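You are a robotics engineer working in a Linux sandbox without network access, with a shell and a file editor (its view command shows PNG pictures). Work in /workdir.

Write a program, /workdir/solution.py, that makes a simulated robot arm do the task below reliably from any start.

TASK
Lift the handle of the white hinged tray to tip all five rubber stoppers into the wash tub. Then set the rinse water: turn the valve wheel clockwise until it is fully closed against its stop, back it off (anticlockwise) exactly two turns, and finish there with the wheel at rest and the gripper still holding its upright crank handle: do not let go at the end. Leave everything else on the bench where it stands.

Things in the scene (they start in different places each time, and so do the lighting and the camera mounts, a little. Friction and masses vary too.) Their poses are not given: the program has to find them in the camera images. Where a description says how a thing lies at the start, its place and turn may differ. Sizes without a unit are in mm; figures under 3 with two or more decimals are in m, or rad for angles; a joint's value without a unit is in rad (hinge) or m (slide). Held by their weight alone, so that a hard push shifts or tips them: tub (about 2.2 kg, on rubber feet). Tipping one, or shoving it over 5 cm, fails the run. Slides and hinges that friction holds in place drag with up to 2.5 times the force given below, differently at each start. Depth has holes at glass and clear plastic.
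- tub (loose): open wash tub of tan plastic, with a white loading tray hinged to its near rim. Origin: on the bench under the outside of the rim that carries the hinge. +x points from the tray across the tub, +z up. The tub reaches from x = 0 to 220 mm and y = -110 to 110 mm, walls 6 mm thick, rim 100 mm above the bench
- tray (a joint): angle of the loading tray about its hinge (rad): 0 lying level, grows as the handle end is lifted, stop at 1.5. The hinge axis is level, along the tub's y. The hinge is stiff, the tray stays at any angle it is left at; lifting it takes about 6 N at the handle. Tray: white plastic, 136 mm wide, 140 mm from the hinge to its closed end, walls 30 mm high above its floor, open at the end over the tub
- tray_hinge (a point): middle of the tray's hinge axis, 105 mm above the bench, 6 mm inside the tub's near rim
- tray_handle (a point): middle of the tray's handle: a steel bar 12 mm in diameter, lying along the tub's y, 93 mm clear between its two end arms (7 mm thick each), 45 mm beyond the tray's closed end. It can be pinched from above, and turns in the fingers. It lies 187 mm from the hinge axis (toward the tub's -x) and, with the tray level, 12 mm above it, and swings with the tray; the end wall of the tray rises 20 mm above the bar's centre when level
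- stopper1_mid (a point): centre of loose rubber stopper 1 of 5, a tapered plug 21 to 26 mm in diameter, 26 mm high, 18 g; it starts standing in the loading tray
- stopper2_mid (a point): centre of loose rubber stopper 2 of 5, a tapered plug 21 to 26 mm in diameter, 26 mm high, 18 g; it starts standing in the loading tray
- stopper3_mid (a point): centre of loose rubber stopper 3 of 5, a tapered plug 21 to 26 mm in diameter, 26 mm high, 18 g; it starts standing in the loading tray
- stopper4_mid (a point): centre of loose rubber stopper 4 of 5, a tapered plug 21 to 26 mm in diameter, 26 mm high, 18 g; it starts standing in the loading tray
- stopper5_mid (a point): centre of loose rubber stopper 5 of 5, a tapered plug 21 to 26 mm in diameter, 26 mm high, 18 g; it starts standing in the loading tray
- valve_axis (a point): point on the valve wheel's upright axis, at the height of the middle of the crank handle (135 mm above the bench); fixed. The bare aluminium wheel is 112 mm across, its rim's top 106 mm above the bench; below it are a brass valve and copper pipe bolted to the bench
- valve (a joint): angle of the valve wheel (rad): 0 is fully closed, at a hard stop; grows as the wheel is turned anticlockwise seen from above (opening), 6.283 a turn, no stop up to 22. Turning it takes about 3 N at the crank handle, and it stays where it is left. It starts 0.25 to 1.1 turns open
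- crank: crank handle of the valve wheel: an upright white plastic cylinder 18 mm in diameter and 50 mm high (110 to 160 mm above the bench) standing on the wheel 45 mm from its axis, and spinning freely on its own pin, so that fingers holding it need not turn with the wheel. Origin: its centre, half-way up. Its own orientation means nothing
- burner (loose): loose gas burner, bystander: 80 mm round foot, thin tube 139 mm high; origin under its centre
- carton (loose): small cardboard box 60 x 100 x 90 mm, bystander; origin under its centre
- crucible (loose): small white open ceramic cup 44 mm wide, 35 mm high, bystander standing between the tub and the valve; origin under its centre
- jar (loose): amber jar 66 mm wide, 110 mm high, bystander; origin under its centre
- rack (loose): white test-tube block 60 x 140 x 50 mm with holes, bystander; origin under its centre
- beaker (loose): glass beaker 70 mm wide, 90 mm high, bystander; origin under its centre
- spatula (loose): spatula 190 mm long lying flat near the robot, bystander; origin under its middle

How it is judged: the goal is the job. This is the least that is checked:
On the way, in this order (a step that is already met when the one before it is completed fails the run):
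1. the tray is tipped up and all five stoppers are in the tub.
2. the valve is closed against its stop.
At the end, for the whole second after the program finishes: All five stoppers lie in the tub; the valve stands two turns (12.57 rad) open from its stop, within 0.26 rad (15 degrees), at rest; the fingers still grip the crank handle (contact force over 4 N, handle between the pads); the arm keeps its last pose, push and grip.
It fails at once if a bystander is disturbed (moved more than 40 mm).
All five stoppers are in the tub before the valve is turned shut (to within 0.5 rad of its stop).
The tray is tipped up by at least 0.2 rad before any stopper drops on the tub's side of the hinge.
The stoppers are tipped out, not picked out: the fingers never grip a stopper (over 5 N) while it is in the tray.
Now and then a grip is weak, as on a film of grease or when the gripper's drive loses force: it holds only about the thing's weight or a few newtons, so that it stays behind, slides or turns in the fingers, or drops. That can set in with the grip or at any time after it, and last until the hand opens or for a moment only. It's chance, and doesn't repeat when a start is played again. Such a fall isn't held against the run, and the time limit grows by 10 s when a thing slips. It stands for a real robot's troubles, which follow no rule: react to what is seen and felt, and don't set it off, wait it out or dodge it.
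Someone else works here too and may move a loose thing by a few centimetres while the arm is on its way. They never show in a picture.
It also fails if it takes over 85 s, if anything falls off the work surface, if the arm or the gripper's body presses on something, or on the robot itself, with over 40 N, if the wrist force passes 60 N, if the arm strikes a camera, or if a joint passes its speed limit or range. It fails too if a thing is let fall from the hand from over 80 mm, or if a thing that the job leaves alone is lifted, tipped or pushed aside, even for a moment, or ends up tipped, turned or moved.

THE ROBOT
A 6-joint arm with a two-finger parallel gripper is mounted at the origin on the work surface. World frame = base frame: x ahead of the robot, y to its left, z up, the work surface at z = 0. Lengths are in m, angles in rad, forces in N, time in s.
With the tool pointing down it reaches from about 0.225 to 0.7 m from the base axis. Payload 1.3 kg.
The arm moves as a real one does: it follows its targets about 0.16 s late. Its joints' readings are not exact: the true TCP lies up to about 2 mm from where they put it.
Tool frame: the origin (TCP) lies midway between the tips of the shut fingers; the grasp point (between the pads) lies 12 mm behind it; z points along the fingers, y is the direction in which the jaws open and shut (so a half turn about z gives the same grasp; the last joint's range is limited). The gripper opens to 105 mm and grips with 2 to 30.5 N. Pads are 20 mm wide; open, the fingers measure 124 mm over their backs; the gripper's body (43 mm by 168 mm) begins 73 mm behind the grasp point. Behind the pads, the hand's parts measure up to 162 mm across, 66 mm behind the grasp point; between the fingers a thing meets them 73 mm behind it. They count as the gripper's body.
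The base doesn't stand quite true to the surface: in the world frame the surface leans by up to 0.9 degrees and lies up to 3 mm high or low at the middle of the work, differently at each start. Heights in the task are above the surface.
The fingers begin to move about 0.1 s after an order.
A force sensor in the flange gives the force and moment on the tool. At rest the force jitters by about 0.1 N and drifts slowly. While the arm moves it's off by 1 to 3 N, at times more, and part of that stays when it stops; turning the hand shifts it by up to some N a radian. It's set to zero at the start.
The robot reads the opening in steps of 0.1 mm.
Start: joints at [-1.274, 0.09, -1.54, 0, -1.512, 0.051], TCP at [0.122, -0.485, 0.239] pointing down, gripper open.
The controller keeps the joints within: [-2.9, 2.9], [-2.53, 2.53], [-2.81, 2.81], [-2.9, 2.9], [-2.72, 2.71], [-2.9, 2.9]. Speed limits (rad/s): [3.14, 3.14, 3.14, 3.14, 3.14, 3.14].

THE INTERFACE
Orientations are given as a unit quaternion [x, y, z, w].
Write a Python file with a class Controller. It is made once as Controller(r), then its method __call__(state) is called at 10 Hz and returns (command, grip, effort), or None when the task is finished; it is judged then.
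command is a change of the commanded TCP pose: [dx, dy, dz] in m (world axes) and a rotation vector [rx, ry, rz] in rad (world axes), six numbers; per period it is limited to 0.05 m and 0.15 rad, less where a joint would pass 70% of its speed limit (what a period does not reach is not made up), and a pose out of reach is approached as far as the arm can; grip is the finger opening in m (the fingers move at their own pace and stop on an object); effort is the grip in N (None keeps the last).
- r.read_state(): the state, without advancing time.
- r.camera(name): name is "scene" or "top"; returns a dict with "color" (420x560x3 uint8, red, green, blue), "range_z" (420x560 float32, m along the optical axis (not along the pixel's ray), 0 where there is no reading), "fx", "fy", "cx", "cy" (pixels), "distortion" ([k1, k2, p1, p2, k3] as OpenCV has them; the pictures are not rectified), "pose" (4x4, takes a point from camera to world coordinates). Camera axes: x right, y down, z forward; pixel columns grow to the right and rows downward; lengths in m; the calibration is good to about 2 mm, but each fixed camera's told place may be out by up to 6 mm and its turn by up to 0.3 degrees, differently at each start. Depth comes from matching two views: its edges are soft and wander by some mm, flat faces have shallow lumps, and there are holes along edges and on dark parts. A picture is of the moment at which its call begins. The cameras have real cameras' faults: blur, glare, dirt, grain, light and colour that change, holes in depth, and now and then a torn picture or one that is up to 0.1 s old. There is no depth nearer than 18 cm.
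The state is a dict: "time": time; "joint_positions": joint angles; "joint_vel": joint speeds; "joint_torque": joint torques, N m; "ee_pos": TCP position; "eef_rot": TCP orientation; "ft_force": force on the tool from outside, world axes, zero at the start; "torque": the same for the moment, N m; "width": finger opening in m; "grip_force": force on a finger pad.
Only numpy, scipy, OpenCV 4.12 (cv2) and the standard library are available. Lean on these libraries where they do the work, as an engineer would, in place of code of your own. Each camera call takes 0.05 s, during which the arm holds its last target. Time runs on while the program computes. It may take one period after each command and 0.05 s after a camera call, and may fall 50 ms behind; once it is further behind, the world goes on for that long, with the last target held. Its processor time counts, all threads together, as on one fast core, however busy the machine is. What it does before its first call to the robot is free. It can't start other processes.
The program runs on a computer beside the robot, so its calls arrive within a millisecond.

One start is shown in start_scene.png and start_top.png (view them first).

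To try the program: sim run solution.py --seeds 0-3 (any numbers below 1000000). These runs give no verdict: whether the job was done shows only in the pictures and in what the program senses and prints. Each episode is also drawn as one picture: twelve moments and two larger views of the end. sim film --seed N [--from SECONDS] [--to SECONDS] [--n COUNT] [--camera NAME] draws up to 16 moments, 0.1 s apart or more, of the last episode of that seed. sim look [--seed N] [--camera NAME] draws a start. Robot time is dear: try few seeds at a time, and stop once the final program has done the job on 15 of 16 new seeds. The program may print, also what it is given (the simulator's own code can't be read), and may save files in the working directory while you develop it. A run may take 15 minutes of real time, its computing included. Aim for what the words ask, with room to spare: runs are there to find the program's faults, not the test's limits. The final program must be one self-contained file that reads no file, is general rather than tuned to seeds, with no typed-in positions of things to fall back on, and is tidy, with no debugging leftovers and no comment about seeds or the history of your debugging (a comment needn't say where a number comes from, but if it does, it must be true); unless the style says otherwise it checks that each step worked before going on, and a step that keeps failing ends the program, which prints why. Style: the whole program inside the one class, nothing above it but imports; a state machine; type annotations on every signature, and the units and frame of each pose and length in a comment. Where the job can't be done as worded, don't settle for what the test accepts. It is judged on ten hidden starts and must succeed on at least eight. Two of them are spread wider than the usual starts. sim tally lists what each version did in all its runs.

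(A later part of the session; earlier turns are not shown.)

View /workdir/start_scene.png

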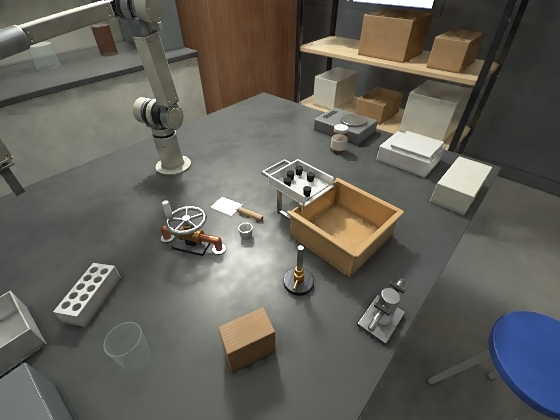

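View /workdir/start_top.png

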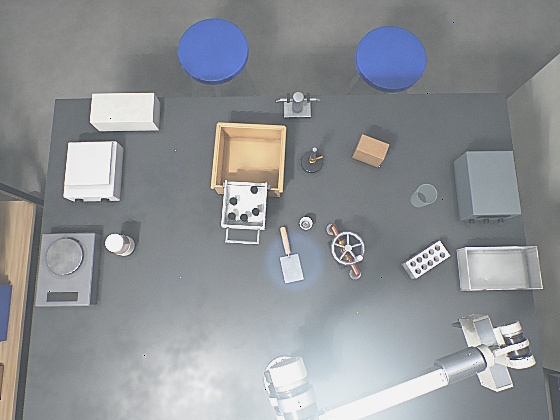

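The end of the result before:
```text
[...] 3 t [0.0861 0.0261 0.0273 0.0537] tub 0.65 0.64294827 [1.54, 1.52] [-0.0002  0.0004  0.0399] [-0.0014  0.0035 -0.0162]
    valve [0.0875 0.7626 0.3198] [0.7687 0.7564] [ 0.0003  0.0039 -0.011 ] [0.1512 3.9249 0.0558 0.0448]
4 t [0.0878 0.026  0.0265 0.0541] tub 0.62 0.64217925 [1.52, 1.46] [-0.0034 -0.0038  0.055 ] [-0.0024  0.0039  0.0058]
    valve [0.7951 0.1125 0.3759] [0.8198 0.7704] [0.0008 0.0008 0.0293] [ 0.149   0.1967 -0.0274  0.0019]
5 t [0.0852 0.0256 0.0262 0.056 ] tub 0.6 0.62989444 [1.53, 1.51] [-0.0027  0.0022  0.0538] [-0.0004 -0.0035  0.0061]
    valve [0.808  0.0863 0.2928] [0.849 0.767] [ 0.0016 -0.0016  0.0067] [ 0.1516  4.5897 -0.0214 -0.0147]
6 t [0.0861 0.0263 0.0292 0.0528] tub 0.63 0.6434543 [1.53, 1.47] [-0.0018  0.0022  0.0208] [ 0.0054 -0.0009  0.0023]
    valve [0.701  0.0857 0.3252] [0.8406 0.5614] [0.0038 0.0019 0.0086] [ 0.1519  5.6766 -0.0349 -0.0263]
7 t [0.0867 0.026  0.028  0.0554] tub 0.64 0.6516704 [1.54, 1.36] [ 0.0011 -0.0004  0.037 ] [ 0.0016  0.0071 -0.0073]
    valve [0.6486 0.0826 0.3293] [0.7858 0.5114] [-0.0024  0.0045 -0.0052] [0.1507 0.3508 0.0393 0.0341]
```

```bash
cd /workdir; cat >> solution.py <<'E'

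    # ---------------- motion
    def world(self, p):
        return p + np.r_[0, 0, p[:2] @ self.bench[:2] + self.bench[2]]

    def force(self):
        return np.array(self.state["ft_force"]) - self.bias

    def aim(self, point, yaw, lean=0.0):
        self.point, self.yaw, self.lean = np.array(point), yaw, lean
        self.target_rot = self.level * Rotation.from_euler("ZX", [yaw, np.pi + lean])
        self.target = self.point + self.target_rot.apply([0, 0, self.GRASP_DEPTH])

    def held_point(self):
        return self.state["ee_pos"] - Rotation.from_quat(self.state["eef_rot"]).apply([0, 0, self.GRASP_DEPTH])

    def wait(self, seconds):
        for _ in range(round(seconds / self.DT)):
            yield

    def tare(self):
        readings = []
        for _ in range(2):
            yield
            readings.append(self.state["ft_force"])
        self.bias = np.mean(readings, axis=0)

    def move(self, point, yaw, lean=0.0, speed=0.25, guard=np.inf):
        def polar(p): return [np.hypot(p[0], p[1]), np.arctan2(p[1], p[0]), p[2]]
        start, end = np.r_[polar(self.point), self.yaw, self.lean], np.r_[polar(point), yaw, lean]
        change = end - start
        length = np.linalg.norm(change[:3] * (1, start[0], 1))
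        ticks = int(max(length / speed, np.linalg.norm(change[3:]) / 0.9, 0.3) / self.DT) + 1
        for tick in range(1, ticks + 4):
            u = min(tick / ticks, 1)
            radius, azimuth, z, yaw, lean = start + change * u * u * (3 - 2 * u)
            self.aim(np.array([radius * np.cos(azimuth), radius * np.sin(azimuth), z]), yaw, lean)
            yield
            if np.linalg.norm(self.force()) > guard:
                self.aim(self.held_point() + (0, 0, 0.003), yaw, lean)
                return False
        return True

    @staticmethod
    def jaw_yaw(direction, near):
        return near + (direction - near) % np.pi - np.pi / 2

    def pinch(self, thickness):
        yield from self.tare()
        jaw = self.target_rot.apply([0, 1, 0])
        self.grip, self.effort = 0.0, 3.0
        yield from self.wait(0.3)
        for _ in range(25):
            before = self.state["width"]
            yield
            width = self.state["width"]
            if width < thickness - 0.004:
                return False
            if before - width > 0.0005:
                continue
            if width < thickness + 0.001:
                return True
            push = self.force() @ jaw
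            if abs(push) > 0.8:
                self.aim(self.point + jaw * np.sign(push) * (width - thickness) / 2, self.yaw, self.lean)
                yield from self.wait(0.3)
        return False

    def holding(self, thickness):
        return abs(self.state["width"] - thickness) < 0.003 and self.state["grip_force"] > 0.5 * self.effort

    # ---------------- states
    def survey(self):
        views = [self.capture(name, 5) for name in self.CAMERAS]
        self.bench = np.mean(list(self.planes.values()), axis=0)
        self.level = Rotation.from_rotvec([self.bench[1], -self.bench[0], 0])
        _, guess = self.match_tub(views, np.radians(np.arange(-90, 91, 5)))
        fits = np.array([self.fit_tub(v, guess, 0)[1] for v in views])
        self.tub = fits.mean(axis=0)
        _, wheels, _ = max(self.find_valve(views), key=lambda f: f[0])
        self.axis = wheels[:, :2].mean(axis=0)
        self.angle = self.crank_angle(views, wheels)[1]
        x = self.target_rot.apply([1, 0, 0])
        self.point, self.yaw, self.lean = self.held_point(), np.arctan2(x[1], x[0]), 0.0
        print("tub", self.tub, "valve", self.axis, self.angle)
        yield
        return "tray"

    def tray(self):
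        rot = self.level * Rotation.from_euler("z", self.tub[2])
        handle = self.world(self.place(self.tub, self.tray_points(self.HANDLE, 0))[0, 0]) - (0, 0, 0.004)
        yaw = self.jaw_yaw(self.tub[2], np.arctan2(handle[1], handle[0]))
        self.grip = 0.044
        yield from self.move(handle + (0, 0, 0.1), yaw)
        yield from self.tare()
        self.phase = "descend"
        print((yield from self.move(handle, yaw, speed=0.06, guard=8)))
        self.phase = "pinch"
        print((yield from self.pinch(self.BAR_WIDTH)), self.point - handle)
        self.effort = 25
        yield from self.wait(0.4)
        self.phase = "tip"
        hinge = self.point - rot.apply(self.HANDLE)
        angle = 0
        while angle < 1.25:
            angle += 0.02
            arm = (rot * Rotation.from_rotvec([0, angle, 0])).apply(self.HANDLE)
            tangent = np.cross(rot.apply([0, 1, 0]), arm) / 0.187
            f = self.force()
            hinge = hinge + 5e-5 * (f - (f @ tangent) * tangent)
            self.dbg = np.r_[angle, f @ tangent, f @ arm / .187, f @ rot.apply([0, 1, 0]), hinge * 1e3]
            self.aim(hinge + arm, yaw)
            yield
        yield from self.wait(0.6)
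        self.phase = "release"
        self.grip = 0.04
        yield from self.wait(0.5)
        yield from self.move(self.point + (0, 0, 0.035), yaw)
        yield from self.move(self.point + rot.apply([-0.1, 0, 0]), yaw)
        self.capture("scene", 1)
        return "valve"

    def valve(self):
        crank = self.world(np.r_[self.axis + self.CRANK_RADIUS * np.array([np.cos(self.angle), np.sin(self.angle)]), 0.137])
        yaw = self.jaw_yaw(self.angle, np.arctan2(crank[1], crank[0]))
        self.grip = 0.05
        yield from self.move(crank + (0, 0, 0.15), yaw)
        self.capture("scene", 1); self.capture("top", 1)
        yield from self.move(crank + (0, 0, 0.06), yaw)
        yield from self.tare()
        self.phase = "descend"
        print((yield from self.move(crank, yaw, speed=0.06, guard=8)))
        self.phase = "pinch"
        print((yield from self.pinch(self.CRANK_WIDTH)), self.point - crank)
        self.grip = 0.045; self.effort = 20
        yield from self.wait(0.4)
        yaw = self.jaw_yaw(self.angle + np.pi / 2, np.arctan2(crank[1], crank[0]))
        yield from self.move(self.point, yaw)
        print((yield from self.pinch(self.CRANK_WIDTH)), self.point - crank)
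        self.effort = 30
        yield from self.wait(0.4)
        def arm(a): return self.level.apply([np.cos(a), np.sin(a), 0])
        centre = self.point - self.CRANK_RADIUS * arm(self.angle)
        angle = self.angle
        self.phase = "close"
        stop = None
        rate = -0.05
        while True:
            angle += rate
            d = self.held_point() - centre
            actual = angle + (np.arctan2(d[1], d[0]) - angle + np.pi) % (2 * np.pi) - np.pi
            f = self.force(); t = arm(actual + np.pi / 2)
            centre = centre + 5e-5 * (f - (f @ t) * t)
            self.dbg = np.r_[angle, actual, f @ t, f @ arm(actual), f[2], centre * 1e3]
            if stop is None and f @ t > 16:
                stop = actual; angle = actual; self.phase = "open"
                self.aim(centre + self.CRANK_RADIUS * arm(angle), yaw)
                yield from self.wait(0.6)
                self.capture("scene", 2)
                rate = 0.1
            if stop is not None and angle > stop + 4 * np.pi or angle < self.angle - 8:
                break
            self.aim(centre + self.CRANK_RADIUS * arm(angle), yaw)
            yield
        yield from self.wait(0.6)
        self.capture("scene", 2)
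        return "done"
E
cat > mkdev.sh <<'E'
#!/bin/bash
# dev.py = solution.py + logging wrapper
cp solution.py dev.py
cat >> dev.py <<'F'

import pickle, time as _t, os
_Base = Controller
class _Rec:
    def __init__(s, r): s.r=r; s.shots=[]; s.c=None
    def read_state(s): return s.r.read_state()
    def camera(s, n):
        p=s.r.camera(n); s.shots.append((n, getattr(s.c,'phase',''), s.c.state['time'], p)); return p
class Controller(_Base):
    def __init__(s, r):
        s._rec=_Rec(r); s._rec.c=s; s._log=[]; s.dbg=None; super().__init__(s._rec)
    def __call__(s, st):
        try: out=super().__call__(st)
        except Exception:
            import traceback; traceback.print_exc(); print(traceback.format_exc()); out=None
        s._log.append(dict(st, phase=s.phase, target=s.target.copy(), f=st['ft_force']-s.bias, dbg=s.dbg, effort=s.effort, vars={k:np.copy(getattr(s,k)) for k in('angle','tilt','centre','stop','tub','axis') if getattr(s,k,None) is not None})); s.dbg=None
        if out is None or st['time']>84.5:
            for n in s.CAMERAS: s._rec.camera(n)
            fn='/workdir/data/r_%d_%d.pkl'%(os.getpid(),int(s._rec.shots[0][3]['color'].sum())%100000)
            pickle.dump((s._log,s._rec.shots),open(fn,'wb')); print('LOG',fn,s.phase,st['time']); return None
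        return out
F
[ -n "$1" ] && cat $1 >> dev.py
true
E
cat > go.sh <<'E'
#!/bin/bash
./mkdev.sh $2; sim run dev.py --seeds $1 | tee last.txt
awk '/^seed [0-9]+:/{s=$2; sub(":","",s)} /LOG/{system("mv "$2" data/run"s".pkl")}' last.txt
E
cat > show.py <<'E'
import pickle,sys,numpy as np
np.set_printoptions(precision=2,suppress=True,linewidth=220,floatmode='fixed')
L,_=pickle.load(open(f'data/run{sys.argv[1]}.pkl','rb')); a,b,k=map(float,sys.argv[2:5])
for l in [l for l in L if a<=l['time']<=b][::int(k)]:
    print('%.1f %-8s'%(l['time'],l['phase'][:12]),(l['ee_pos']-l['target'])*1e3,l['f'],'w%.1f g%.1f'%(l['width']*1e3,l['grip_force']),l['dbg'] if l['dbg'] is not None else '')
E
chmod +x *.sh; ./go.sh 0; python3 show.py 0 5 90 1 | cut -c1-190 | awk 'NR<260'
```

```text
seed 0: ran (45.16 s, 0.11 s of it while the program computed)
  peaks (forces smoothed over 0.04 s; joint_speed as a share of its limit): {'wrist_N': 19.05, 'joint_speed': 0.42}
  printed:
    tub [ 0.60293135  0.07256639 -0.11623283] valve [ 0.48244271 -0.2345619 ] 2.421809728629334
    True
    True [-1.85936142e-03  2.17062125e-04  6.56751478e-06]
    True
    True [0. 0. 0.]
    True [0. 0. 0.]
    LOG /workdir/data/r_11642_63248.pkl done 43.6583
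seed 0 drawn, picture: /workdir/pics/film_10_0.png
1 run
5.0 descend  [ 0.32 -0.62 23.03] [ 0.40 -0.80  0.30] w44.0 g0.0 
5.1 descend  [ 0.25 -0.65 23.20] [-1.51 -0.58 -0.27] w44.0 g0.0 
5.2 descend  [ 0.22 -0.66 23.06] [-0.17 -1.30  0.03] w44.0 g0.0 
5.3 descend  [ 0.20 -0.64 22.50] [ 0.81 -1.00 -1.03] w44.0 g0.0 
5.4 descend  [ 0.19 -0.64 21.45] [-0.68  0.24 -0.20] w44.0 g0.0 
5.5 descend  [ 0.18 -0.64 19.86] [-0.47 -1.16  0.41] w44.0 g0.0 
5.6 descend  [ 0.17 -0.65 17.68] [-0.31  0.32  0.85] w44.0 g0.0 
5.7 descend  [ 0.14 -0.66 14.91] [ 0.86 -1.46  0.89] w44.0 g0.0 
5.8 descend  [ 0.13 -0.66 11.55] [-0.00  0.41  0.18] w44.0 g0.0 
5.9 descend  [ 0.10 -0.67  7.58] [-0.01 -0.91  0.69] w44.0 g0.0 
6.0 descend  [ 0.08 -0.67  4.08] [-0.11  0.58  0.32] w44.0 g0.0 
6.1 descend  [ 0.11 -0.67  2.23] [-0.24  0.25  0.03] w44.0 g0.0 
6.2 descend  [ 0.20 -0.64  1.63] [ 0.04 -0.32 -0.01] w44.0 g0.0 
6.3 pinch    [ 0.27 -0.63  1.51] [-0.09 -0.20 -0.21] w44.0 g0.0 
6.4 pinch    [ 0.27 -0.63  1.45] [ 0.31 -0.08  0.03] w44.0 g0.0 
6.5 pinch    [ 0.24 -0.64  1.40] [-0.23 -0.13  0.09] w44.0 g0.0 
6.6 pinch    [ 0.21 -0.64  1.36] [ 0.17  0.30 -0.21] w44.0 g0.0 
6.7 pinch    [ 0.19 -0.65  1.33] [-0.24  0.26 -0.15] w29.9 g0.0 
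6.8 pinch    [-0.73 -0.51  1.15] [-6.47 -0.67  5.66] w15.7 g3.0 
6.9 pinch    [ 1.11 -0.71  1.13] [-6.97 -0.37  5.96] w15.7 g3.0 
7.0 pinch    [ 1.07 -0.69  1.09] [-6.45 -0.94  6.43] w15.6 g3.0 
7.1 pinch    [-0.05 -0.45  0.03] [-6.84  0.99  6.35] w13.4 g3.0 
7.2 pinch    [-0.80 -0.32 -0.67] [-6.19  0.86  6.23] w11.9 g3.0 
7.3 pinch    [-0.85 -0.31 -0.73] [-4.92  0.57  5.87] w11.9 g3.0 
7.4 pinch    [-0.87 -0.31 -0.71] [-6.33  0.33  7.09] w11.3 g25.0 
7.5 pinch    [-0.87 -0.31 -0.71] [-6.20  0.74  6.78] w11.3 g25.0 
7.6 pinch    [-0.87 -0.31 -0.71] [-5.99  0.56  6.98] w11.3 g25.0 
7.7 tip      [-0.82 -0.26 -4.48] [-6.16  0.45  7.05] w11.3 g25.0 [  0.02   6.50   6.78  -0.19 606.67  72.25 109.98]
7.8 tip      [-0.97 -0.23 -8.22] [-4.07  0.72  5.37] w11.3 g25.0 [  0.04   4.90   4.69   0.30 606.44  72.29 110.00]
7.9 tip      [ -1.69  -0.26 -11.75] [ 4.12  1.90 -5.96] w11.3 g25.0 [  0.06  -5.45  -4.61   2.31 606.68  72.38 109.98]
8.0 tip      [ -3.61  -0.54 -13.98] [ 5.36 -0.05 -7.95] w11.3 g25.0 [  0.08  -7.10  -6.46   0.49 607.00  72.37 109.93]
8.1 tip      [ -4.92  -0.55 -14.74] [ 6.28 -0.25 -8.53] w11.3 g25.0 [  0.10  -7.39  -7.62   0.39 607.37  72.35 109.87]
8.2 tip      [ -5.58  -0.41 -15.14] [ 4.84 -1.11 -8.47] w11.3 g25.0 [  0.12  -7.41  -6.45  -0.63 607.68  72.28 109.81]
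8.3 tip      [ -6.40  -0.18 -15.73] [ 3.87 -1.25 -8.72] w11.3 g25.0 [  0.14  -7.72  -5.71  -0.89 607.96  72.20 109.75]
8.4 tip      [ -6.97  -0.13 -15.79] [ 2.58 -0.24 -9.16] w11.3 g25.0 [  0.16  -8.36  -4.60  -0.04 608.18  72.18 109.70]
8.5 tip      [ -7.03  -0.22 -14.21] [-1.59  2.15 -8.67] w11.3 g25.0 [  0.18  -8.89  -0.36   1.86 608.21  72.27 109.70]
8.6 tip      [ -6.77  -0.16 -12.78] [-6.15 -0.44 -8.41] w11.3 g25.0 [  0.20  -9.72   3.63  -1.24 608.03  72.22 109.75]
8.7 tip      [ -5.99  -0.09 -11.61] [-5.77 -0.58 -6.63] w11.3 g25.0 [  0.22  -7.97   3.56  -1.32 607.85  72.18 109.80]
8.8 tip      [ -5.50  -0.08 -11.10] [-4.80  0.14 -8.19] w11.3 g25.0 [  0.24  -9.26   2.08  -0.50 607.75  72.16 109.83]
8.9 tip      [ -5.08  -0.01 -10.42] [-5.66 -0.80 -7.03] w11.3 g25.0 [  0.26  -8.44   2.98  -1.52 607.60  72.10 109.88]
9.0 tip      [-4.78  0.06 -9.97] [-5.96 -0.47 -6.80] w11.3 g25.0 [  0.28  -8.40   3.21  -1.23 607.45  72.06 109.94]
9.1 tip      [-4.66  0.12 -9.54] [-6.08 -0.37 -7.68] w11.3 g25.0 [  0.30  -9.33   2.85  -1.15 607.31  72.02 109.99]
9.2 tip      [-4.71  0.21 -9.20] [-5.93 -0.68 -7.89] w11.3 g25.0 [  0.32  -9.50   2.41  -1.45 607.19  71.96 110.04]
9.3 tip      [-4.91  0.28 -8.76] [-5.81 -0.35 -7.35] w11.3 g25.0 [  0.34  -9.03   2.36  -1.10 607.08  71.92 110.08]
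9.4 tip      [-5.08  0.32 -8.27] [-7.17  0.37 -6.22] w11.3 g25.0 [  0.36  -8.64   3.95  -0.53 606.90  71.91 110.17]
9.5 tip      [-5.28  0.36 -7.58] [-6.44  0.71 -7.34] w11.3 g25.0 [  0.38  -9.44   2.67  -0.12 606.78  71.92 110.23]
9.6 tip      [-5.43  0.45 -6.75] [-6.15 -0.04 -5.57] w11.3 g25.0 [  0.40  -7.73   2.95  -0.81 606.64  71.89 110.29]
9.7 tip      [-5.48  0.52 -5.71] [-6.82  0.26 -7.27] w11.3 g25.0 [  0.42  -9.62   2.62  -0.61 606.52  71.87 110.36]
9.8 tip      [-5.28  0.58 -4.89] [-5.53 -0.13 -6.19] w11.3 g25.0 [  0.44  -8.08   1.78  -0.84 606.44  71.84 110.40]
9.9 tip      [-5.25  0.60 -4.61] [-5.75  0.70 -6.25] w11.3 g25.0 [  0.46  -8.33   1.86  -0.04 606.36  71.85 110.45]
10.0 tip      [-5.43  0.62 -4.73] [-6.56  1.17 -7.69] w11.3 g25.0 [  0.48 -10.05   1.68   0.31 606.30  71.87 110.49]
10.1 tip      [-5.54  0.63 -4.65] [-5.56  1.34 -5.74] w11.3 g25.0 [  0.50  -7.92   1.70   0.63 606.23  71.91 110.54]
10.2 tip      [-5.64  0.67 -4.49] [-5.72  0.97 -7.54] w11.3 g25.0 [  0.52  -9.51   0.64   0.22 606.21  71.92 110.56]
10.3 tip      [-5.81  0.72 -4.50] [-5.97  0.50 -6.00] w11.3 g25.0 [  0.54  -8.36   1.50  -0.26 606.14  71.92 110.60]
10.4 tip      [-5.93  0.73 -4.42] [-6.15  1.66 -6.18] w11.3 g25.0 [  0.56  -8.73   1.47   0.87 606.09  71.96 110.65]
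10.5 tip      [-6.04  0.74 -4.31] [-5.71  1.26 -5.76] w11.3 g25.0 [  0.58  -8.13   1.16   0.53 606.05  72.00 110.69]
10.6 tip      [-6.19  0.81 -4.10] [-4.68  0.38 -6.33] w11.3 g25.0 [  0.60  -7.89  -0.23  -0.23 606.06  71.98 110.68]
10.7 tip      [-6.31  0.85 -4.00] [-5.43  0.81 -5.48] w11.3 g25.0 [  0.62  -7.74   0.76   0.11 606.03  71.99 110.71]
10.8 tip      [-6.38  0.91 -3.80] [-6.16  0.56 -5.02] w11.3 g25.0 [  0.64  -7.85   1.44  -0.22 605.98  71.99 110.75]
10.9 tip      [-6.49  0.92 -3.51] [-4.25  1.07 -6.52] w11.3 g25.0 [  0.66  -7.78  -1.09   0.50 606.02  72.01 110.72]
11.0 tip      [-6.69  0.94 -3.34] [-5.05  0.92 -6.53] w11.3 g25.0 [  0.68  -8.29  -0.69   0.26 606.05  72.02 110.70]
11.1 tip      [-6.84  1.01 -3.15] [-5.86  0.37 -6.74] w11.3 g25.0 [  0.70  -8.94  -0.46  -0.38 606.06  72.00 110.68]
11.2 tip      [-7.01  0.99 -2.98] [-6.33  2.27 -6.12] w11.3 g25.0 [  0.72  -8.99   0.27   1.46 606.06  72.07 110.69]
11.3 tip      [-7.11  1.02 -2.76] [-5.97  1.10 -5.77] w11.3 g25.0 [  0.74  -8.39   0.02   0.33 606.07  72.09 110.70]
11.4 tip      [-7.29  1.07 -2.55] [-5.74  0.90 -6.00] w11.3 g25.0 [  0.76  -8.35  -0.50   0.17 606.08  72.09 110.68]
11.5 tip      [-7.43  1.09 -2.29] [-5.75  1.59 -6.31] w11.3 g25.0 [  0.78  -8.62  -0.84   0.84 606.12  72.13 110.65]
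11.6 tip      [-7.55  1.11 -2.13] [-7.02  1.41 -4.55] w11.3 g25.0 [  0.80  -8.41   1.14   0.54 606.09  72.16 110.69]
11.7 tip      [-7.65  1.14 -1.89] [-5.55  1.21 -4.91] w11.3 g25.0 [  0.82  -7.50  -0.24   0.51 606.10  72.19 110.69]
11.8 tip      [-7.78  1.16 -1.65] [-6.21  1.35 -4.81] w11.3 g25.0 [  0.84  -7.97   0.10   0.57 606.10  72.22 110.69]
11.9 tip      [-7.92  1.18 -1.43] [-5.14  1.46 -4.60] w11.3 g25.0 [  0.86  -7.00  -0.53   0.81 606.12  72.25 110.67]
12.0 tip      [-8.04  1.25 -1.13] [-6.32  0.49 -5.51] w11.3 g25.0 [  0.88  -8.37  -0.77  -0.31 606.14  72.24 110.64]
12.1 tip      [-8.16  1.26 -0.95] [-6.44  1.71 -3.55] w11.3 g25.0 [  0.90  -7.47   0.81   0.91 606.13  72.28 110.68]
12.2 tip      [-8.22  1.29 -0.69] [-6.57  1.25 -4.20] w11.3 g25.0 [  0.92  -7.90   0.17   0.43 606.13  72.30 110.68]
12.3 tip      [-8.32  1.28 -0.44] [-6.42  1.95 -3.91] w11.3 g25.0 [  0.94  -7.69   0.21   1.15 606.13  72.36 110.69]
12.4 tip      [-8.46  1.28 -0.24] [-8.04  2.13 -4.66] w11.3 g25.0 [  0.96  -9.48   0.26   1.13 606.13  72.42 110.71]
12.5 tip      [-8.56  1.24  0.06] [-6.00  2.63 -4.54] w11.3 g25.0 [  0.98  -7.72  -0.82   1.87 606.16  72.51 110.67]
12.6 tip      [-8.66  1.23  0.33] [-6.50  2.10 -3.68] w11.3 g25.0 [  1.00  -7.67  -0.00   1.29 606.17  72.57 110.67]
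12.7 tip      [-8.77  1.27  0.54] [-6.92  1.23 -3.05] w11.3 g25.0 [  1.02  -7.65   0.56   0.39 606.16  72.59 110.70]
12.8 tip      [-8.84  1.26  0.84] [-6.32  2.25 -3.99] w11.3 g25.0 [  1.04  -7.66  -0.66   1.46 606.19  72.66 110.67]
12.9 tip      [-8.91  1.32  1.14] [-6.87  0.74 -3.75] w11.3 g25.0 [  1.06  -7.87  -0.42  -0.10 606.20  72.66 110.65]
13.0 tip      [-8.99  1.38  1.44] [-5.86  0.60 -2.94] w11.3 g25.0 [  1.08  -6.59  -0.26  -0.12 606.20  72.65 110.64]
13.1 tip      [-9.09  1.36  1.69] [-7.10  2.06 -3.18] w11.3 g25.0 [  1.10  -7.97  -0.07   1.18 606.21  72.71 110.64]
13.2 tip      [-9.15  1.41  1.98] [-6.65  0.86 -3.39] w11.3 g25.0 [  1.12  -7.50  -0.64   0.05 606.23  72.71 110.61]
13.3 tip      [-9.21  1.46  2.31] [-7.24  1.05 -3.50] w11.3 g25.0 [  1.14  -8.09  -0.68   0.16 606.24  72.72 110.58]
13.4 tip      [-9.25  1.45  2.61] [-7.45  1.97 -2.84] w11.3 g25.0 [  1.16  -8.16  -0.12   1.06 606.25  72.77 110.58]
13.5 tip      [-9.29  1.44  2.90] [-7.15  2.18 -2.39] w11.3 g25.0 [  1.18  -7.76   0.06   1.31 606.26  72.84 110.58]
13.6 tip      [-9.35  1.46  3.21] [-6.70  1.41 -2.76] w11.3 g25.0 [  1.20  -7.35  -0.61   0.60 606.27  72.86 110.55]
13.7 tip      [-9.42  1.50  3.52] [-7.09  1.12 -2.73] w11.3 g25.0 [  1.22  -7.67  -0.62   0.26 606.28  72.88 110.52]
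13.8 tip      [-9.46  1.53  3.75] [-8.02  1.29 -1.47] w11.3 g25.0 [  1.24  -8.23   0.69   0.33 606.28  72.89 110.56]
13.9 tip      [-9.48  1.55  3.96] [-8.19  1.44 -0.88] w11.3 g25.0 [  1.26  -8.29   1.14   0.47 606.27  72.92 110.61]
14.0 tip      [-5.89  1.17  5.11] [-7.10  1.78 -2.08] w11.3 g25.0 
14.1 tip      [-2.53  0.81  6.12] [-7.17  1.76 -1.45] w11.3 g25.0 
14.2 tip      [-0.95  0.64  6.57] [-6.92  1.51 -1.47] w11.3 g25.0 
14.3 tip      [-0.57  0.60  6.67] [-7.39  1.57 -1.63] w11.3 g25.0 
14.4 tip      [-0.48  0.59  6.69] [-7.49  1.54 -1.68] w11.3 g25.0 
14.5 tip      [-0.46  0.59  6.70] [-7.31  1.65 -1.57] w11.3 g25.0 
14.6 release  [-0.45  0.59  6.69] [-7.41  1.28 -1.72] w11.3 g25.0 
14.7 release  [-0.45  0.59  6.70] [-7.21  1.30 -1.81] w11.3 g25.0 
14.8 release  [ 1.67 -0.46  8.77] [0.19 0.11 1.03] w25.3 g0.0 
14.9 release  [ 1.90 -0.85  7.93] [-0.52 -0.66 -0.23] w38.0 g0.0 
15.0 release  [ 2.05 -0.93  6.59] [-0.88 -0.04  0.09] w39.7 g0.0 
15.1 release  [ 1.94 -0.98 -3.70] [-0.70  0.11  0.75] w40.0 g0.0 
15.2 release  [  1.56  -1.04 -21.76] [-0.30 -0.58  0.86] w40.0 g0.0 
15.3 release  [ -0.62  -1.42 -28.71] [-0.87 -0.44 -1.50] w40.0 g0.0 
15.4 release  [ -0.17  -1.35 -16.43] [-0.36 -0.91  0.94] w40.0 g0.0 
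15.5 release  [ 0.74 -1.21 -4.41] [-0.06 -0.48  0.31] w40.0 g0.0 
15.6 release  [ 0.71 -1.22  0.13] [ 0.49 -0.11  0.35] w40.0 g0.0 
15.7 release  [10.65 -2.97  0.60] [1.16 0.65 0.29] w40.0 g0.0 
15.8 release  [35.05 -6.52  0.45] [1.01 0.08 0.28] w40.0 g0.0 
15.9 release  [57.80 -9.32 -1.18] [ 1.19  0.90 -0.87] w40.0 g0.0 
16.0 release  [64.73 -8.85 -1.52] [-0.25  0.21  1.62] w40.0 g0.0 
16.1 release  [50.15 -6.23 -0.65] [ 0.04 -0.37  1.32] w40.0 g0.0 
16.2 release  [25.80 -3.53  0.34] [-0.70 -1.06 -0.59] w40.0 g0.0 
16.3 release  [10.02 -2.15  0.93] [-1.28 -1.21  0.45] w40.0 g0.0 
16.4 release  [ 3.88 -1.58  1.03] [-0.39 -0.37 -0.11] w40.0 g0.0 
16.5 valve    [0.44 4.24 1.57] [ 0.68  0.48 -0.23] w40.0 g0.0 
16.7 valve    [-4.22 19.83  3.41] [-0.04  0.31 -0.03] w40.0 g0.0 
16.8 valve    [-8.27 40.48  5.97] [-0.64  1.44 -0.30] w48.2 g0.0 
16.9 valve    [-9.91 58.99  9.11] [0.51 0.14 0.28] w49.8 g0.0 
17.0 valve    [-8.52 73.89 12.80] [-1.40 -0.36  0.40] w49.9 g0.0 
17.1 valve    [-4.10 84.42 14.88] [ 0.05 -0.86  0.83] w49.9 g0.0 
17.2 valve    [ 2.12 89.73 15.46] [-1.52  2.64  1.63] w50.1 g0.0 
17.3 valve    [ 8.72 89.51 15.37] [-1.30  0.45  0.18] w50.1 g0.0 
17.4 valve    [14.13 83.70 14.70] [-2.69  0.18 -0.93] w50.1 g0.0 
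17.5 valve    [16.97 72.56 13.43] [-1.63  1.81 -1.24] w50.1 g0.0 
17.6 valve    [16.24 56.42 11.55] [-3.08  3.42 -3.23] w50.1 g0.0 
17.7 valve    [11.56 35.59  9.05] [-3.71  3.71  0.81] w50.1 g0.0 
17.8 valve    [ 5.63 16.30  6.71] [-3.19  1.83 -0.68] w50.1 g0.0 
17.9 valve    [2.01 5.55 5.03] [-2.15  2.77 -0.69] w50.1 g0.0 
18.0 valve    [0.76 1.60 3.54] [-2.58  2.75  1.07] w50.1 g0.0 
18.1 valve    [ 0.51  0.50 16.63] [-1.90  2.72  0.55] w50.1 g0.0 
18.3 valve    [ 0.81 -0.30 45.69] [-2.71  2.13  0.97] w50.1 g0.0 
18.4 valve    [ 1.43 -0.78 66.94] [-2.56  2.22  3.29] w50.1 g0.0 
18.5 valve    [ 1.53 -0.90 58.75] [-2.57  1.96  0.91] w50.1 g0.0 
18.6 valve    [ 0.61 -0.55 31.01] [-4.73  2.29  1.73] w50.1 g0.0 
18.7 valve    [-0.65 -0.07 10.93] [-2.12  2.64 -1.76] w50.1 g0.0 
18.8 valve    [-0.56 -0.17  3.54] [-2.54  2.67  0.33] w50.1 g0.0 
18.9 valve    [ 0.27 -0.58  2.50] [-2.20  2.72  0.35] w50.1 g0.0 
19.0 valve    [ 0.55 -0.74  2.24] [-1.71  1.71  0.38] w50.1 g0.0 
19.1 descend  [ 0.49 -0.76  3.37] [-0.11 -0.06  0.02] w50.1 g0.0 
19.2 descend  [ 0.42 -0.75  6.92] [-0.30  0.45  0.04] w50.1 g0.0 
19.3 descend  [ 0.45 -0.77 11.54] [-0.86  0.91 -0.17] w50.1 g0.0 
19.4 descend  [ 0.40 -0.77 15.55] [-1.79 -0.37 -1.71] w50.1 g0.0 
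19.5 descend  [ 0.32 -0.74 18.51] [-0.87  1.20  0.36] w50.1 g0.0 
19.6 descend  [ 0.23 -0.71 20.24] [0.36 0.75 0.09] w50.1 g0.0 
19.7 descend  [ 0.17 -0.70 20.70] [-1.58  1.99  0.11] w50.1 g0.0 
19.8 descend  [ 0.12 -0.69 19.87] [-1.01  0.33 -0.17] w50.1 g0.0 
19.9 descend  [ 0.08 -0.69 17.74] [-1.09  0.27 -0.71] w50.1 g0.0 
20.0 descend  [ 0.05 -0.69 14.28] [-0.82  0.73  0.62] w50.1 g0.0 
20.1 descend  [ 0.02 -0.69  9.50] [-0.18  1.02 -0.87] w50.1 g0.0 
20.2 descend  [-0.02 -0.68  4.96] [-0.26  0.01 -0.15] w50.1 g0.0 
20.3 descend  [ 0.01 -0.70  2.49] [-0.41  0.66 -0.50] w50.1 g0.0 
20.4 descend  [ 0.13 -0.75  1.71] [-0.93  0.39 -0.30] w50.1 g0.0 
20.5 pinch    [ 0.24 -0.79  1.57] [-0.36  0.23 -0.26] w50.1 g0.0 
20.6 pinch    [ 0.24 -0.80  1.51] [-0.09  0.15 -0.20] w50.1 g0.0 
20.7 pinch    [ 0.21 -0.78  1.44] [-0.01  0.09 -0.17] w50.1 g0.0 
20.8 pinch    [ 0.18 -0.77  1.38] [0.32 0.09 0.17] w50.1 g0.0 
20.9 pinch    [ 0.18 -0.71  1.34] [ 0.08 -0.13  0.42] w35.9 g0.0 
21.0 pinch    [-0.44 -0.08  1.16] [-4.58  4.79  6.25] w18.6 g3.0 
21.1 pinch    [-0.44 -0.08  1.19] [-4.53  3.92  5.94] w18.6 g3.0 
21.2 pinch    [-0.70  0.15  1.20] [-4.60  4.16  6.75] w17.6 g20.0 
21.3 pinch    [ 0.10 -0.29  0.99] [-0.09  0.57  0.89] w31.7 g0.0 
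21.4 pinch    [ 0.12 -0.29  1.01] [-0.57  0.91  1.23] w43.3 g0.0 
21.5 pinch    [ 0.13 -0.30  1.03] [-0.50  1.48  0.44] w44.8 g0.0 
21.6 pinch    [ 0.11 -0.29  1.01] [-0.45  1.19  0.37] w45.0 g0.0 
21.7 pinch    [ 0.12 -0.30  1.02] [-0.69  1.60 -0.44] w45.0 g0.0 
21.8 pinch    [ 0.09 -0.39  1.03] [-0.10  2.00  0.85] w45.0 g0.0 
21.9 pinch    [ 0.10 -0.41  1.03] [-0.44 -0.03  0.74] w45.0 g0.0 
22.0 pinch    [ 0.17 -0.47  1.04] [-0.84  2.78 -0.28] w45.0 g0.0 
22.1 pinch    [ 0.22 -0.53  1.04] [-1.05  1.60  0.59] w45.0 g0.0 
22.2 pinch    [ 0.27 -0.60  1.04] [-2.02  2.77 -0.59] w45.0 g0.0 
22.3 pinch    [ 0.31 -0.68  1.05] [-1.64  2.80  0.95] w45.0 g0.0 
22.4 pinch    [ 0.20 -0.71  0.87] [-1.63  5.58  0.52] w45.0 g0.0 
22.5 pinch    [ 0.10 -0.76  0.73] [-1.22  5.48  0.32] w45.0 g0.0 
22.6 pinch    [ 0.05 -0.84  0.66] [-0.38  4.50  0.34] w45.0 g0.0 
22.7 pinch    [ 0.01 -0.92  0.61] [-0.92  5.70  0.86] w45.0 g0.0 
22.8 pinch    [-0.04 -1.00  0.57] [-0.66  6.82  1.81] w45.0 g0.0 
22.9 pinch    [-0.08 -1.08  0.56] [ 1.87  7.89 -0.37] w45.0 g0.0 
23.0 pinch    [-0.11 -1.15  0.55] [ 0.13  7.43 -0.32] w45.0 g0.0 
23.1 pinch    [-0.14 -1.21  0.56] [0.70 6.94 1.16] w45.0 g0.0 
23.2 pinch    [-0.16 -1.26  0.56] [0.90 8.68 0.11] w45.0 g0.0 
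23.3 pinch    [-0.17 -1.30  0.57] [1.56 8.29 0.69] w45.0 g0.0 
23.4 pinch    [-0.19 -1.36  0.57] [2.40 8.20 0.20] w45.0 g0.0 
23.5 pinch    [-0.22 -1.44  0.58] [2.30 8.25 0.83] w45.0 g0.0 
23.6 pinch    [-0.23 -1.49  0.59] [2.72 8.14 0.54] w45.0 g0.0 
23.7 pinch    [-0.18 -1.36  0.59] [2.14 7.64 0.21] w45.0 g0.0 
23.8 pinch    [-0.12 -1.07  0.52] [0.10 0.09 0.10] w45.0 g0.0 
23.9 pinch    [-0.15 -0.81  0.37] [ 0.05 -0.08 -0.36] w45.0 g0.0 
24.0 pinch    [-0.10 -0.67  0.36] [ 0.48  0.50 -0.43] w30.9 g0.0 
24.1 pinch    [-0.66 -1.62  0.30] [-1.85 -2.53 -0.07] w18.0 g2.9 
24.2 pinch    [-0.65 -1.60  0.31] [-1.87 -2.81  0.70] w18.0 g3.0 
24.3 pinch    [-0.67 -1.62  0.31] [-2.15 -3.35  0.45] w17.5 g30.0 
24.4 pinch    [-0.68 -1.62  0.34] [-1.31 -3.89 -1.46] w17.5 g30.0 
24.5 pinch    [-0.68 -1.62  0.36] [-0.90 -4.52 -2.38] w17.5 g30.0 
24.6 close    [-2.30 -3.20  0.52] [-0.61 -4.36 -3.29] w17.5 g30.0 [   2.37    2.46    3.79   -2.30   -3.29  482.53 -234.63  142.69]
24.7 close    [-3.98 -4.71  0.68] [-0.73 -3.96 -3.50] w17.5 g30.0 [   2.32    2.46    3.55   -1.97   -3.50  482.61 -234.69  142.52]
24.8 close    [-5.42 -5.76  0.89] [-2.01 -5.80 -4.32] w17.5 g30.0 [   2.27    2.45    5.77   -2.20   -4.32  482.69 -234.76  142.30]
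24.9 close    [-6.41 -5.91  1.16] [ 0.75 -7.57 -5.21] w17.5 g30.0 [   2.22    2.41    5.20   -5.64   -5.21  482.90 -234.94  142.05]
25.0 close    [-7.34 -5.89  1.55] [ 0.63 -8.73 -7.36] w17.5 g30.0 [   2.17    2.38    5.93   -6.55   -7.36  483.14 -235.17  141.68]
25.1 close    [-7.81 -5.61  1.76] [-1.37 -7.06 -4.71] w17.5 g30.0 [   2.12    2.33    5.90   -4.19   -4.71  483.28 -235.31  141.45]
25.2 close    [-8.00 -5.16  1.89] [-2.96 -5.78 -2.96] w17.5 g30.0 [   2.07    2.28    6.03   -2.47   -2.96  483.36 -235.41  141.30]
25.3 close    [-8.17 -4.76  1.97] [-3.87 -4.98 -1.93] w17.5 g30.0 [   2.02    2.23    6.12   -1.58   -1.93  483.41 -235.47  141.20]
25.4 close    [-8.27 -4.40  2.04] [-4.48 -3.39 -1.32] w17.5 g30.0 [   1.97    2.18    5.62   -0.24   -1.32  483.42 -235.48  141.14]
25.5 close    [-8.35 -4.08  2.09] [-5.37 -2.67 -1.05] w17.5 g30.0 [   1.92    2.13    5.97    0.56   -1.05  483.40 -235.45  141.09]
25.6 close    [-8.43 -3.75  2.12] [-5.39 -2.61 -0.52] w17.5 g30.0 [   1.87    2.08    5.98    0.33   -0.52  483.39 -235.44  141.06]
25.7 close    [-8.48 -3.42  2.13] [-5.22 -1.95 -0.22] w17.5 g30.0 [   1.82    2.03    5.55    0.54   -0.22  483.38 -235.41  141.05]
25.8 close    [-8.56 -3.10  2.08] [-5.27 -1.92  1.12] w17.5 g30.0 [   1.77    1.97    5.59    0.32    1.12  483.38 -235.40  141.11]
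25.9 close    [-8.64 -2.78  2.08] [-5.72 -1.69  0.01] w17.5 g30.0 [   1.72    1.92    5.95    0.40    0.01  483.37 -235.38  141.11]
26.0 close    [-8.75 -2.39  2.07] [-5.10 -2.85  0.56] w17.5 g30.0 [   1.67    1.87    5.72   -1.19    0.56  483.39 -235.44  141.14]
26.1 close    [-8.83 -2.03  2.03] [-5.80 -2.22  0.95] w17.5 g30.0 [   1.62    1.82    6.17   -0.68    0.95  483.40 -235.47  141.19]
26.2 close    [-8.91 -1.59  2.09] [-5.11 -2.90 -1.02] w17.5 g30.0 [   1.57    1.77    5.59   -1.82   -1.02  483.41 -235.56  141.14]
26.3 close    [-8.94 -1.21  2.11] [-5.86 -1.66 -0.28] w17.5 g30.0 [   1.52    1.72    6.04   -0.76   -0.28  483.42 -235.60  141.12]
26.4 close    [-8.94 -0.80  2.13] [-5.88 -1.94 -0.11] w17.5 g30.0 [   1.47    1.67    6.05   -1.33   -0.11  483.43 -235.66  141.12]
26.5 close    [-8.90 -0.40  2.12] [-5.93 -1.25  0.34] w17.5 g30.0 [   1.42    1.62    5.98   -0.95    0.34  483.43 -235.71  141.13]
26.6 close    [-8.86 -0.05  2.12] [-5.74 -0.19  0.18] w17.5 g30.0 [   1.37    1.57    5.74   -0.19    0.18  483.43 -235.72  141.14]
26.7 close    [-8.81  0.28  2.09] [-6.20  0.46  0.82] w17.5 g30.0 [   1.32    1.52    6.22    0.14    0.82  483.43 -235.71  141.18]
26.8 close    [-8.75  0.72  2.11] [-5.72 -1.18 -0.20] w17.5 g30.0 [   1.27    1.47    5.57   -1.76   -0.20  483.42 -235.80  141.17]
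26.9 close    [-8.68  1.14  2.11] [-7.02 -0.45  0.31] w17.5 g30.0 [   1.22    1.42    6.87   -1.51    0.31  483.41 -235.88  141.18]
27.0 close    [-8.58  1.52  2.09] [-6.41  0.31  0.66] w17.5 g30.0 [   1.17    1.37    6.34   -0.99    0.66  483.40 -235.92  141.22]
27.1 close    [-8.47  1.90  2.10] [-5.49  0.52  0.03] w17.5 g30.0 [   1.12    1.32    5.44   -0.88    0.03  483.39 -235.97  141.22]
27.2 close    [-8.33  2.30  2.08] [-5.87  0.31  0.73] w17.5 g30.0 [   1.07    1.27    5.69   -1.46    0.73  483.37 -236.04  141.25]
27.3 close    [-8.17  2.76  2.09] [-5.74 -0.10  0.02] w17.5 g30.0 [   1.02    1.21    5.35   -2.10    0.02  483.33 -236.14  141.25]
27.4 close    [-7.98  3.42  2.08] [-7.81 -2.68  0.26] w17.5 g30.0 [   0.97    1.17    6.13   -5.54    0.26  483.22 -236.39  141.26]
27.5 close    [-7.78  4.04  2.02] [-8.32 -2.27  1.37] w17.5 g30.0 [   0.92    1.12    6.50   -5.67    1.37  483.10 -236.65  141.33]
27.6 close    [-7.52  4.59  1.99] [-7.96 -1.39  0.97] w17.5 g30.0 [   0.87    1.07    6.32   -5.04    0.97  482.97 -236.87  141.37]
27.7 close    [-7.26  5.09  1.97] [-7.65 -0.09  0.72] w17.5 g30.0 [   0.82    1.02    6.48   -4.08    0.72  482.87 -237.04  141.41]
27.8 close    [-6.97  5.58  1.96] [-7.60  0.31  0.66] w17.5 g30.0 [   0.77    0.97    6.45   -4.03    0.66  482.75 -237.21  141.44]
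27.9 close    [-6.67  6.06  1.93] [-7.46  0.89  0.91] w17.5 g30.0 [   0.72    0.92    6.49   -3.79    0.91  482.64 -237.36  141.48]
28.0 close    [-6.35  6.56  1.92] [-7.33  0.80  0.55] w17.5 g30.0 [   0.67    0.87    6.15   -4.08    0.55  482.51 -237.52  141.51]
28.1 close    [-6.03  6.99  1.88] [-6.07  1.56  1.03] w17.5 g30.0 [   0.62    0.83    5.53   -2.95    1.03  482.41 -237.63  141.55]
28.2 close    [-5.71  7.41  1.89] [-6.03  2.47  0.15] w17.5 g30.0 [   0.57    0.78    5.99   -2.55    0.15  482.32 -237.72  141.56]
28.3 close    [-5.34  7.83  1.90] [-6.94  3.04  0.17] w17.5 g30.0 [   0.52    0.73    6.90   -3.13    0.17  482.20 -237.82  141.56]
28.4 close    [-4.98  8.21  1.86] [-5.61  3.26  1.05] w17.5 g30.0 [   0.47    0.68    6.09   -2.28    1.05  482.11 -237.89  141.61]
28.5 close    [-4.59  8.58  1.91] [-5.92  3.62 -0.39] w17.5 g30.0 [   0.42    0.64    6.43   -2.60   -0.39  482.01 -237.97  141.59]
28.6 close    [-4.17  8.95  1.92] [-5.35  3.18 -0.04] w17.5 g30.0 [   0.37    0.59    5.62   -2.68   -0.04  481.90 -238.04  141.59]
28.7 close    [-3.79  9.26  1.91] [-4.20  4.52  0.68] w17.5 g30.0 [   0.32    0.54    6.05   -1.26    0.68  481.84 -238.08  141.62]
28.8 close    [-3.38  9.56  1.89] [-4.60  5.20  0.69] w17.5 g30.0 [   0.27    0.50    6.77   -1.57    0.69  481.78 -238.11  141.65]
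28.9 close    [-2.93  9.86  1.91] [-4.82  5.10 -0.08] w17.5 g30.0 [   0.22    0.45    6.68   -2.13   -0.08  481.68 -238.16  141.64]
29.0 close    [-2.48 10.13  1.92] [-3.92  5.15  0.23] w17.5 g30.0 [   0.17    0.40    6.28   -1.59    0.23  481.61 -238.19  141.65]
29.1 close    [-2.02 10.38  1.94] [-3.54  5.70 -0.19] w17.5 g30.0 [   0.12    0.36    6.58   -1.33   -0.19  481.54 -238.22  141.64]
29.2 close    [-1.58 10.59  1.96] [-2.29  4.52 -0.01] w17.5 g30.0 [   0.07    0.31    5.00   -0.81   -0.01  481.51 -238.23  141.63]
29.3 close    [-1.10 10.79  2.02] [-2.65  5.73 -0.90] w17.5 g30.0 [   0.02    0.26    6.22   -1.08   -0.90  481.45 -238.24  141.58]
29.4 close    [-0.61 10.96  2.06] [-2.12  5.57 -0.50] w17.5 g30.0 [  -0.03    0.21    5.88   -0.89   -0.50  481.41 -238.25  141.56]
29.5 close    [-0.13 11.08  2.14] [-1.80  6.30 -1.27] w17.5 g30.0 [  -0.08    0.17    6.50   -0.73   -1.27  481.37 -238.26  141.49]
29.6 close    [ 0.33 12.00  2.13] [-2.77 10.10  0.11] w17.5 g30.0 [  -0.13    0.14   10.39   -1.36    0.11  481.31 -238.26  141.49]
29.7 close    [ 0.76 14.18  2.07] [-3.35 13.76  1.36] w17.5 g30.0 [  -0.18    0.14   14.10   -1.47    1.36  481.23 -238.28  141.55]
29.8 open     [0.54 0.17 1.73] [-4.16 18.59  3.35] w17.5 g30.0 [  -0.23    0.13   19.01   -1.66    3.35  481.15 -238.29  141.70]
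29.9 open     [0.55 0.18 1.72] [-4.53 19.12  3.58] w17.5 g30.0 
30.0 open     [0.54 0.36 1.75] [-4.36  6.60  2.11] w17.5 g30.0 
30.1 open     [0.53 0.39 1.78] [-2.19  2.37  0.90] w17.5 g30.0 
30.2 open     [0.53 0.37 1.78] [-1.98  3.13  1.36] w17.5 g30.0 
30.3 open     [0.54 0.36 1.76] [-2.32  4.24  1.92] w17.5 g30.0 
30.4 open     [0.54 0.34 1.76] [-2.53  4.19  2.29] w17.5 g30.0 
30.6 open     [ 1.47 -4.07  1.56] [-2.68  4.82  2.81] w17.5 g30.0 [   0.23    0.14    5.17   -1.98    2.81  481.06 -238.30  141.84]
30.7 open     [ 2.75 -8.38  1.40] [-1.26  3.93  2.48] w17.5 g30.0 [   0.33    0.14    4.09   -0.71    2.48  481.02 -238.31  141.96]
30.8 open     [  4.27 -12.47   1.47] [ 2.44 -2.66 -0.94] w17.5 g30.0 [   0.43    0.14   -2.99    2.04   -0.94  481.12 -238.29  141.92]
30.9 open     [  5.74 -14.41   1.69] [ 6.96 -4.48 -4.03] w17.5 g30.0 [   0.53    0.19   -5.77    5.99   -4.03  481.41 -238.24  141.72]
31.0 open     [  7.03 -13.99   1.87] [ 7.78 -4.33 -3.88] w17.5 g30.0 [   0.63    0.29   -6.40    6.24   -3.88  481.71 -238.15  141.53]
31.1 open     [  8.15 -13.05   2.06] [ 8.26 -3.18 -4.26] w17.5 g30.0 [   0.73    0.39   -6.14    6.40   -4.26  482.01 -238.02  141.32]
```

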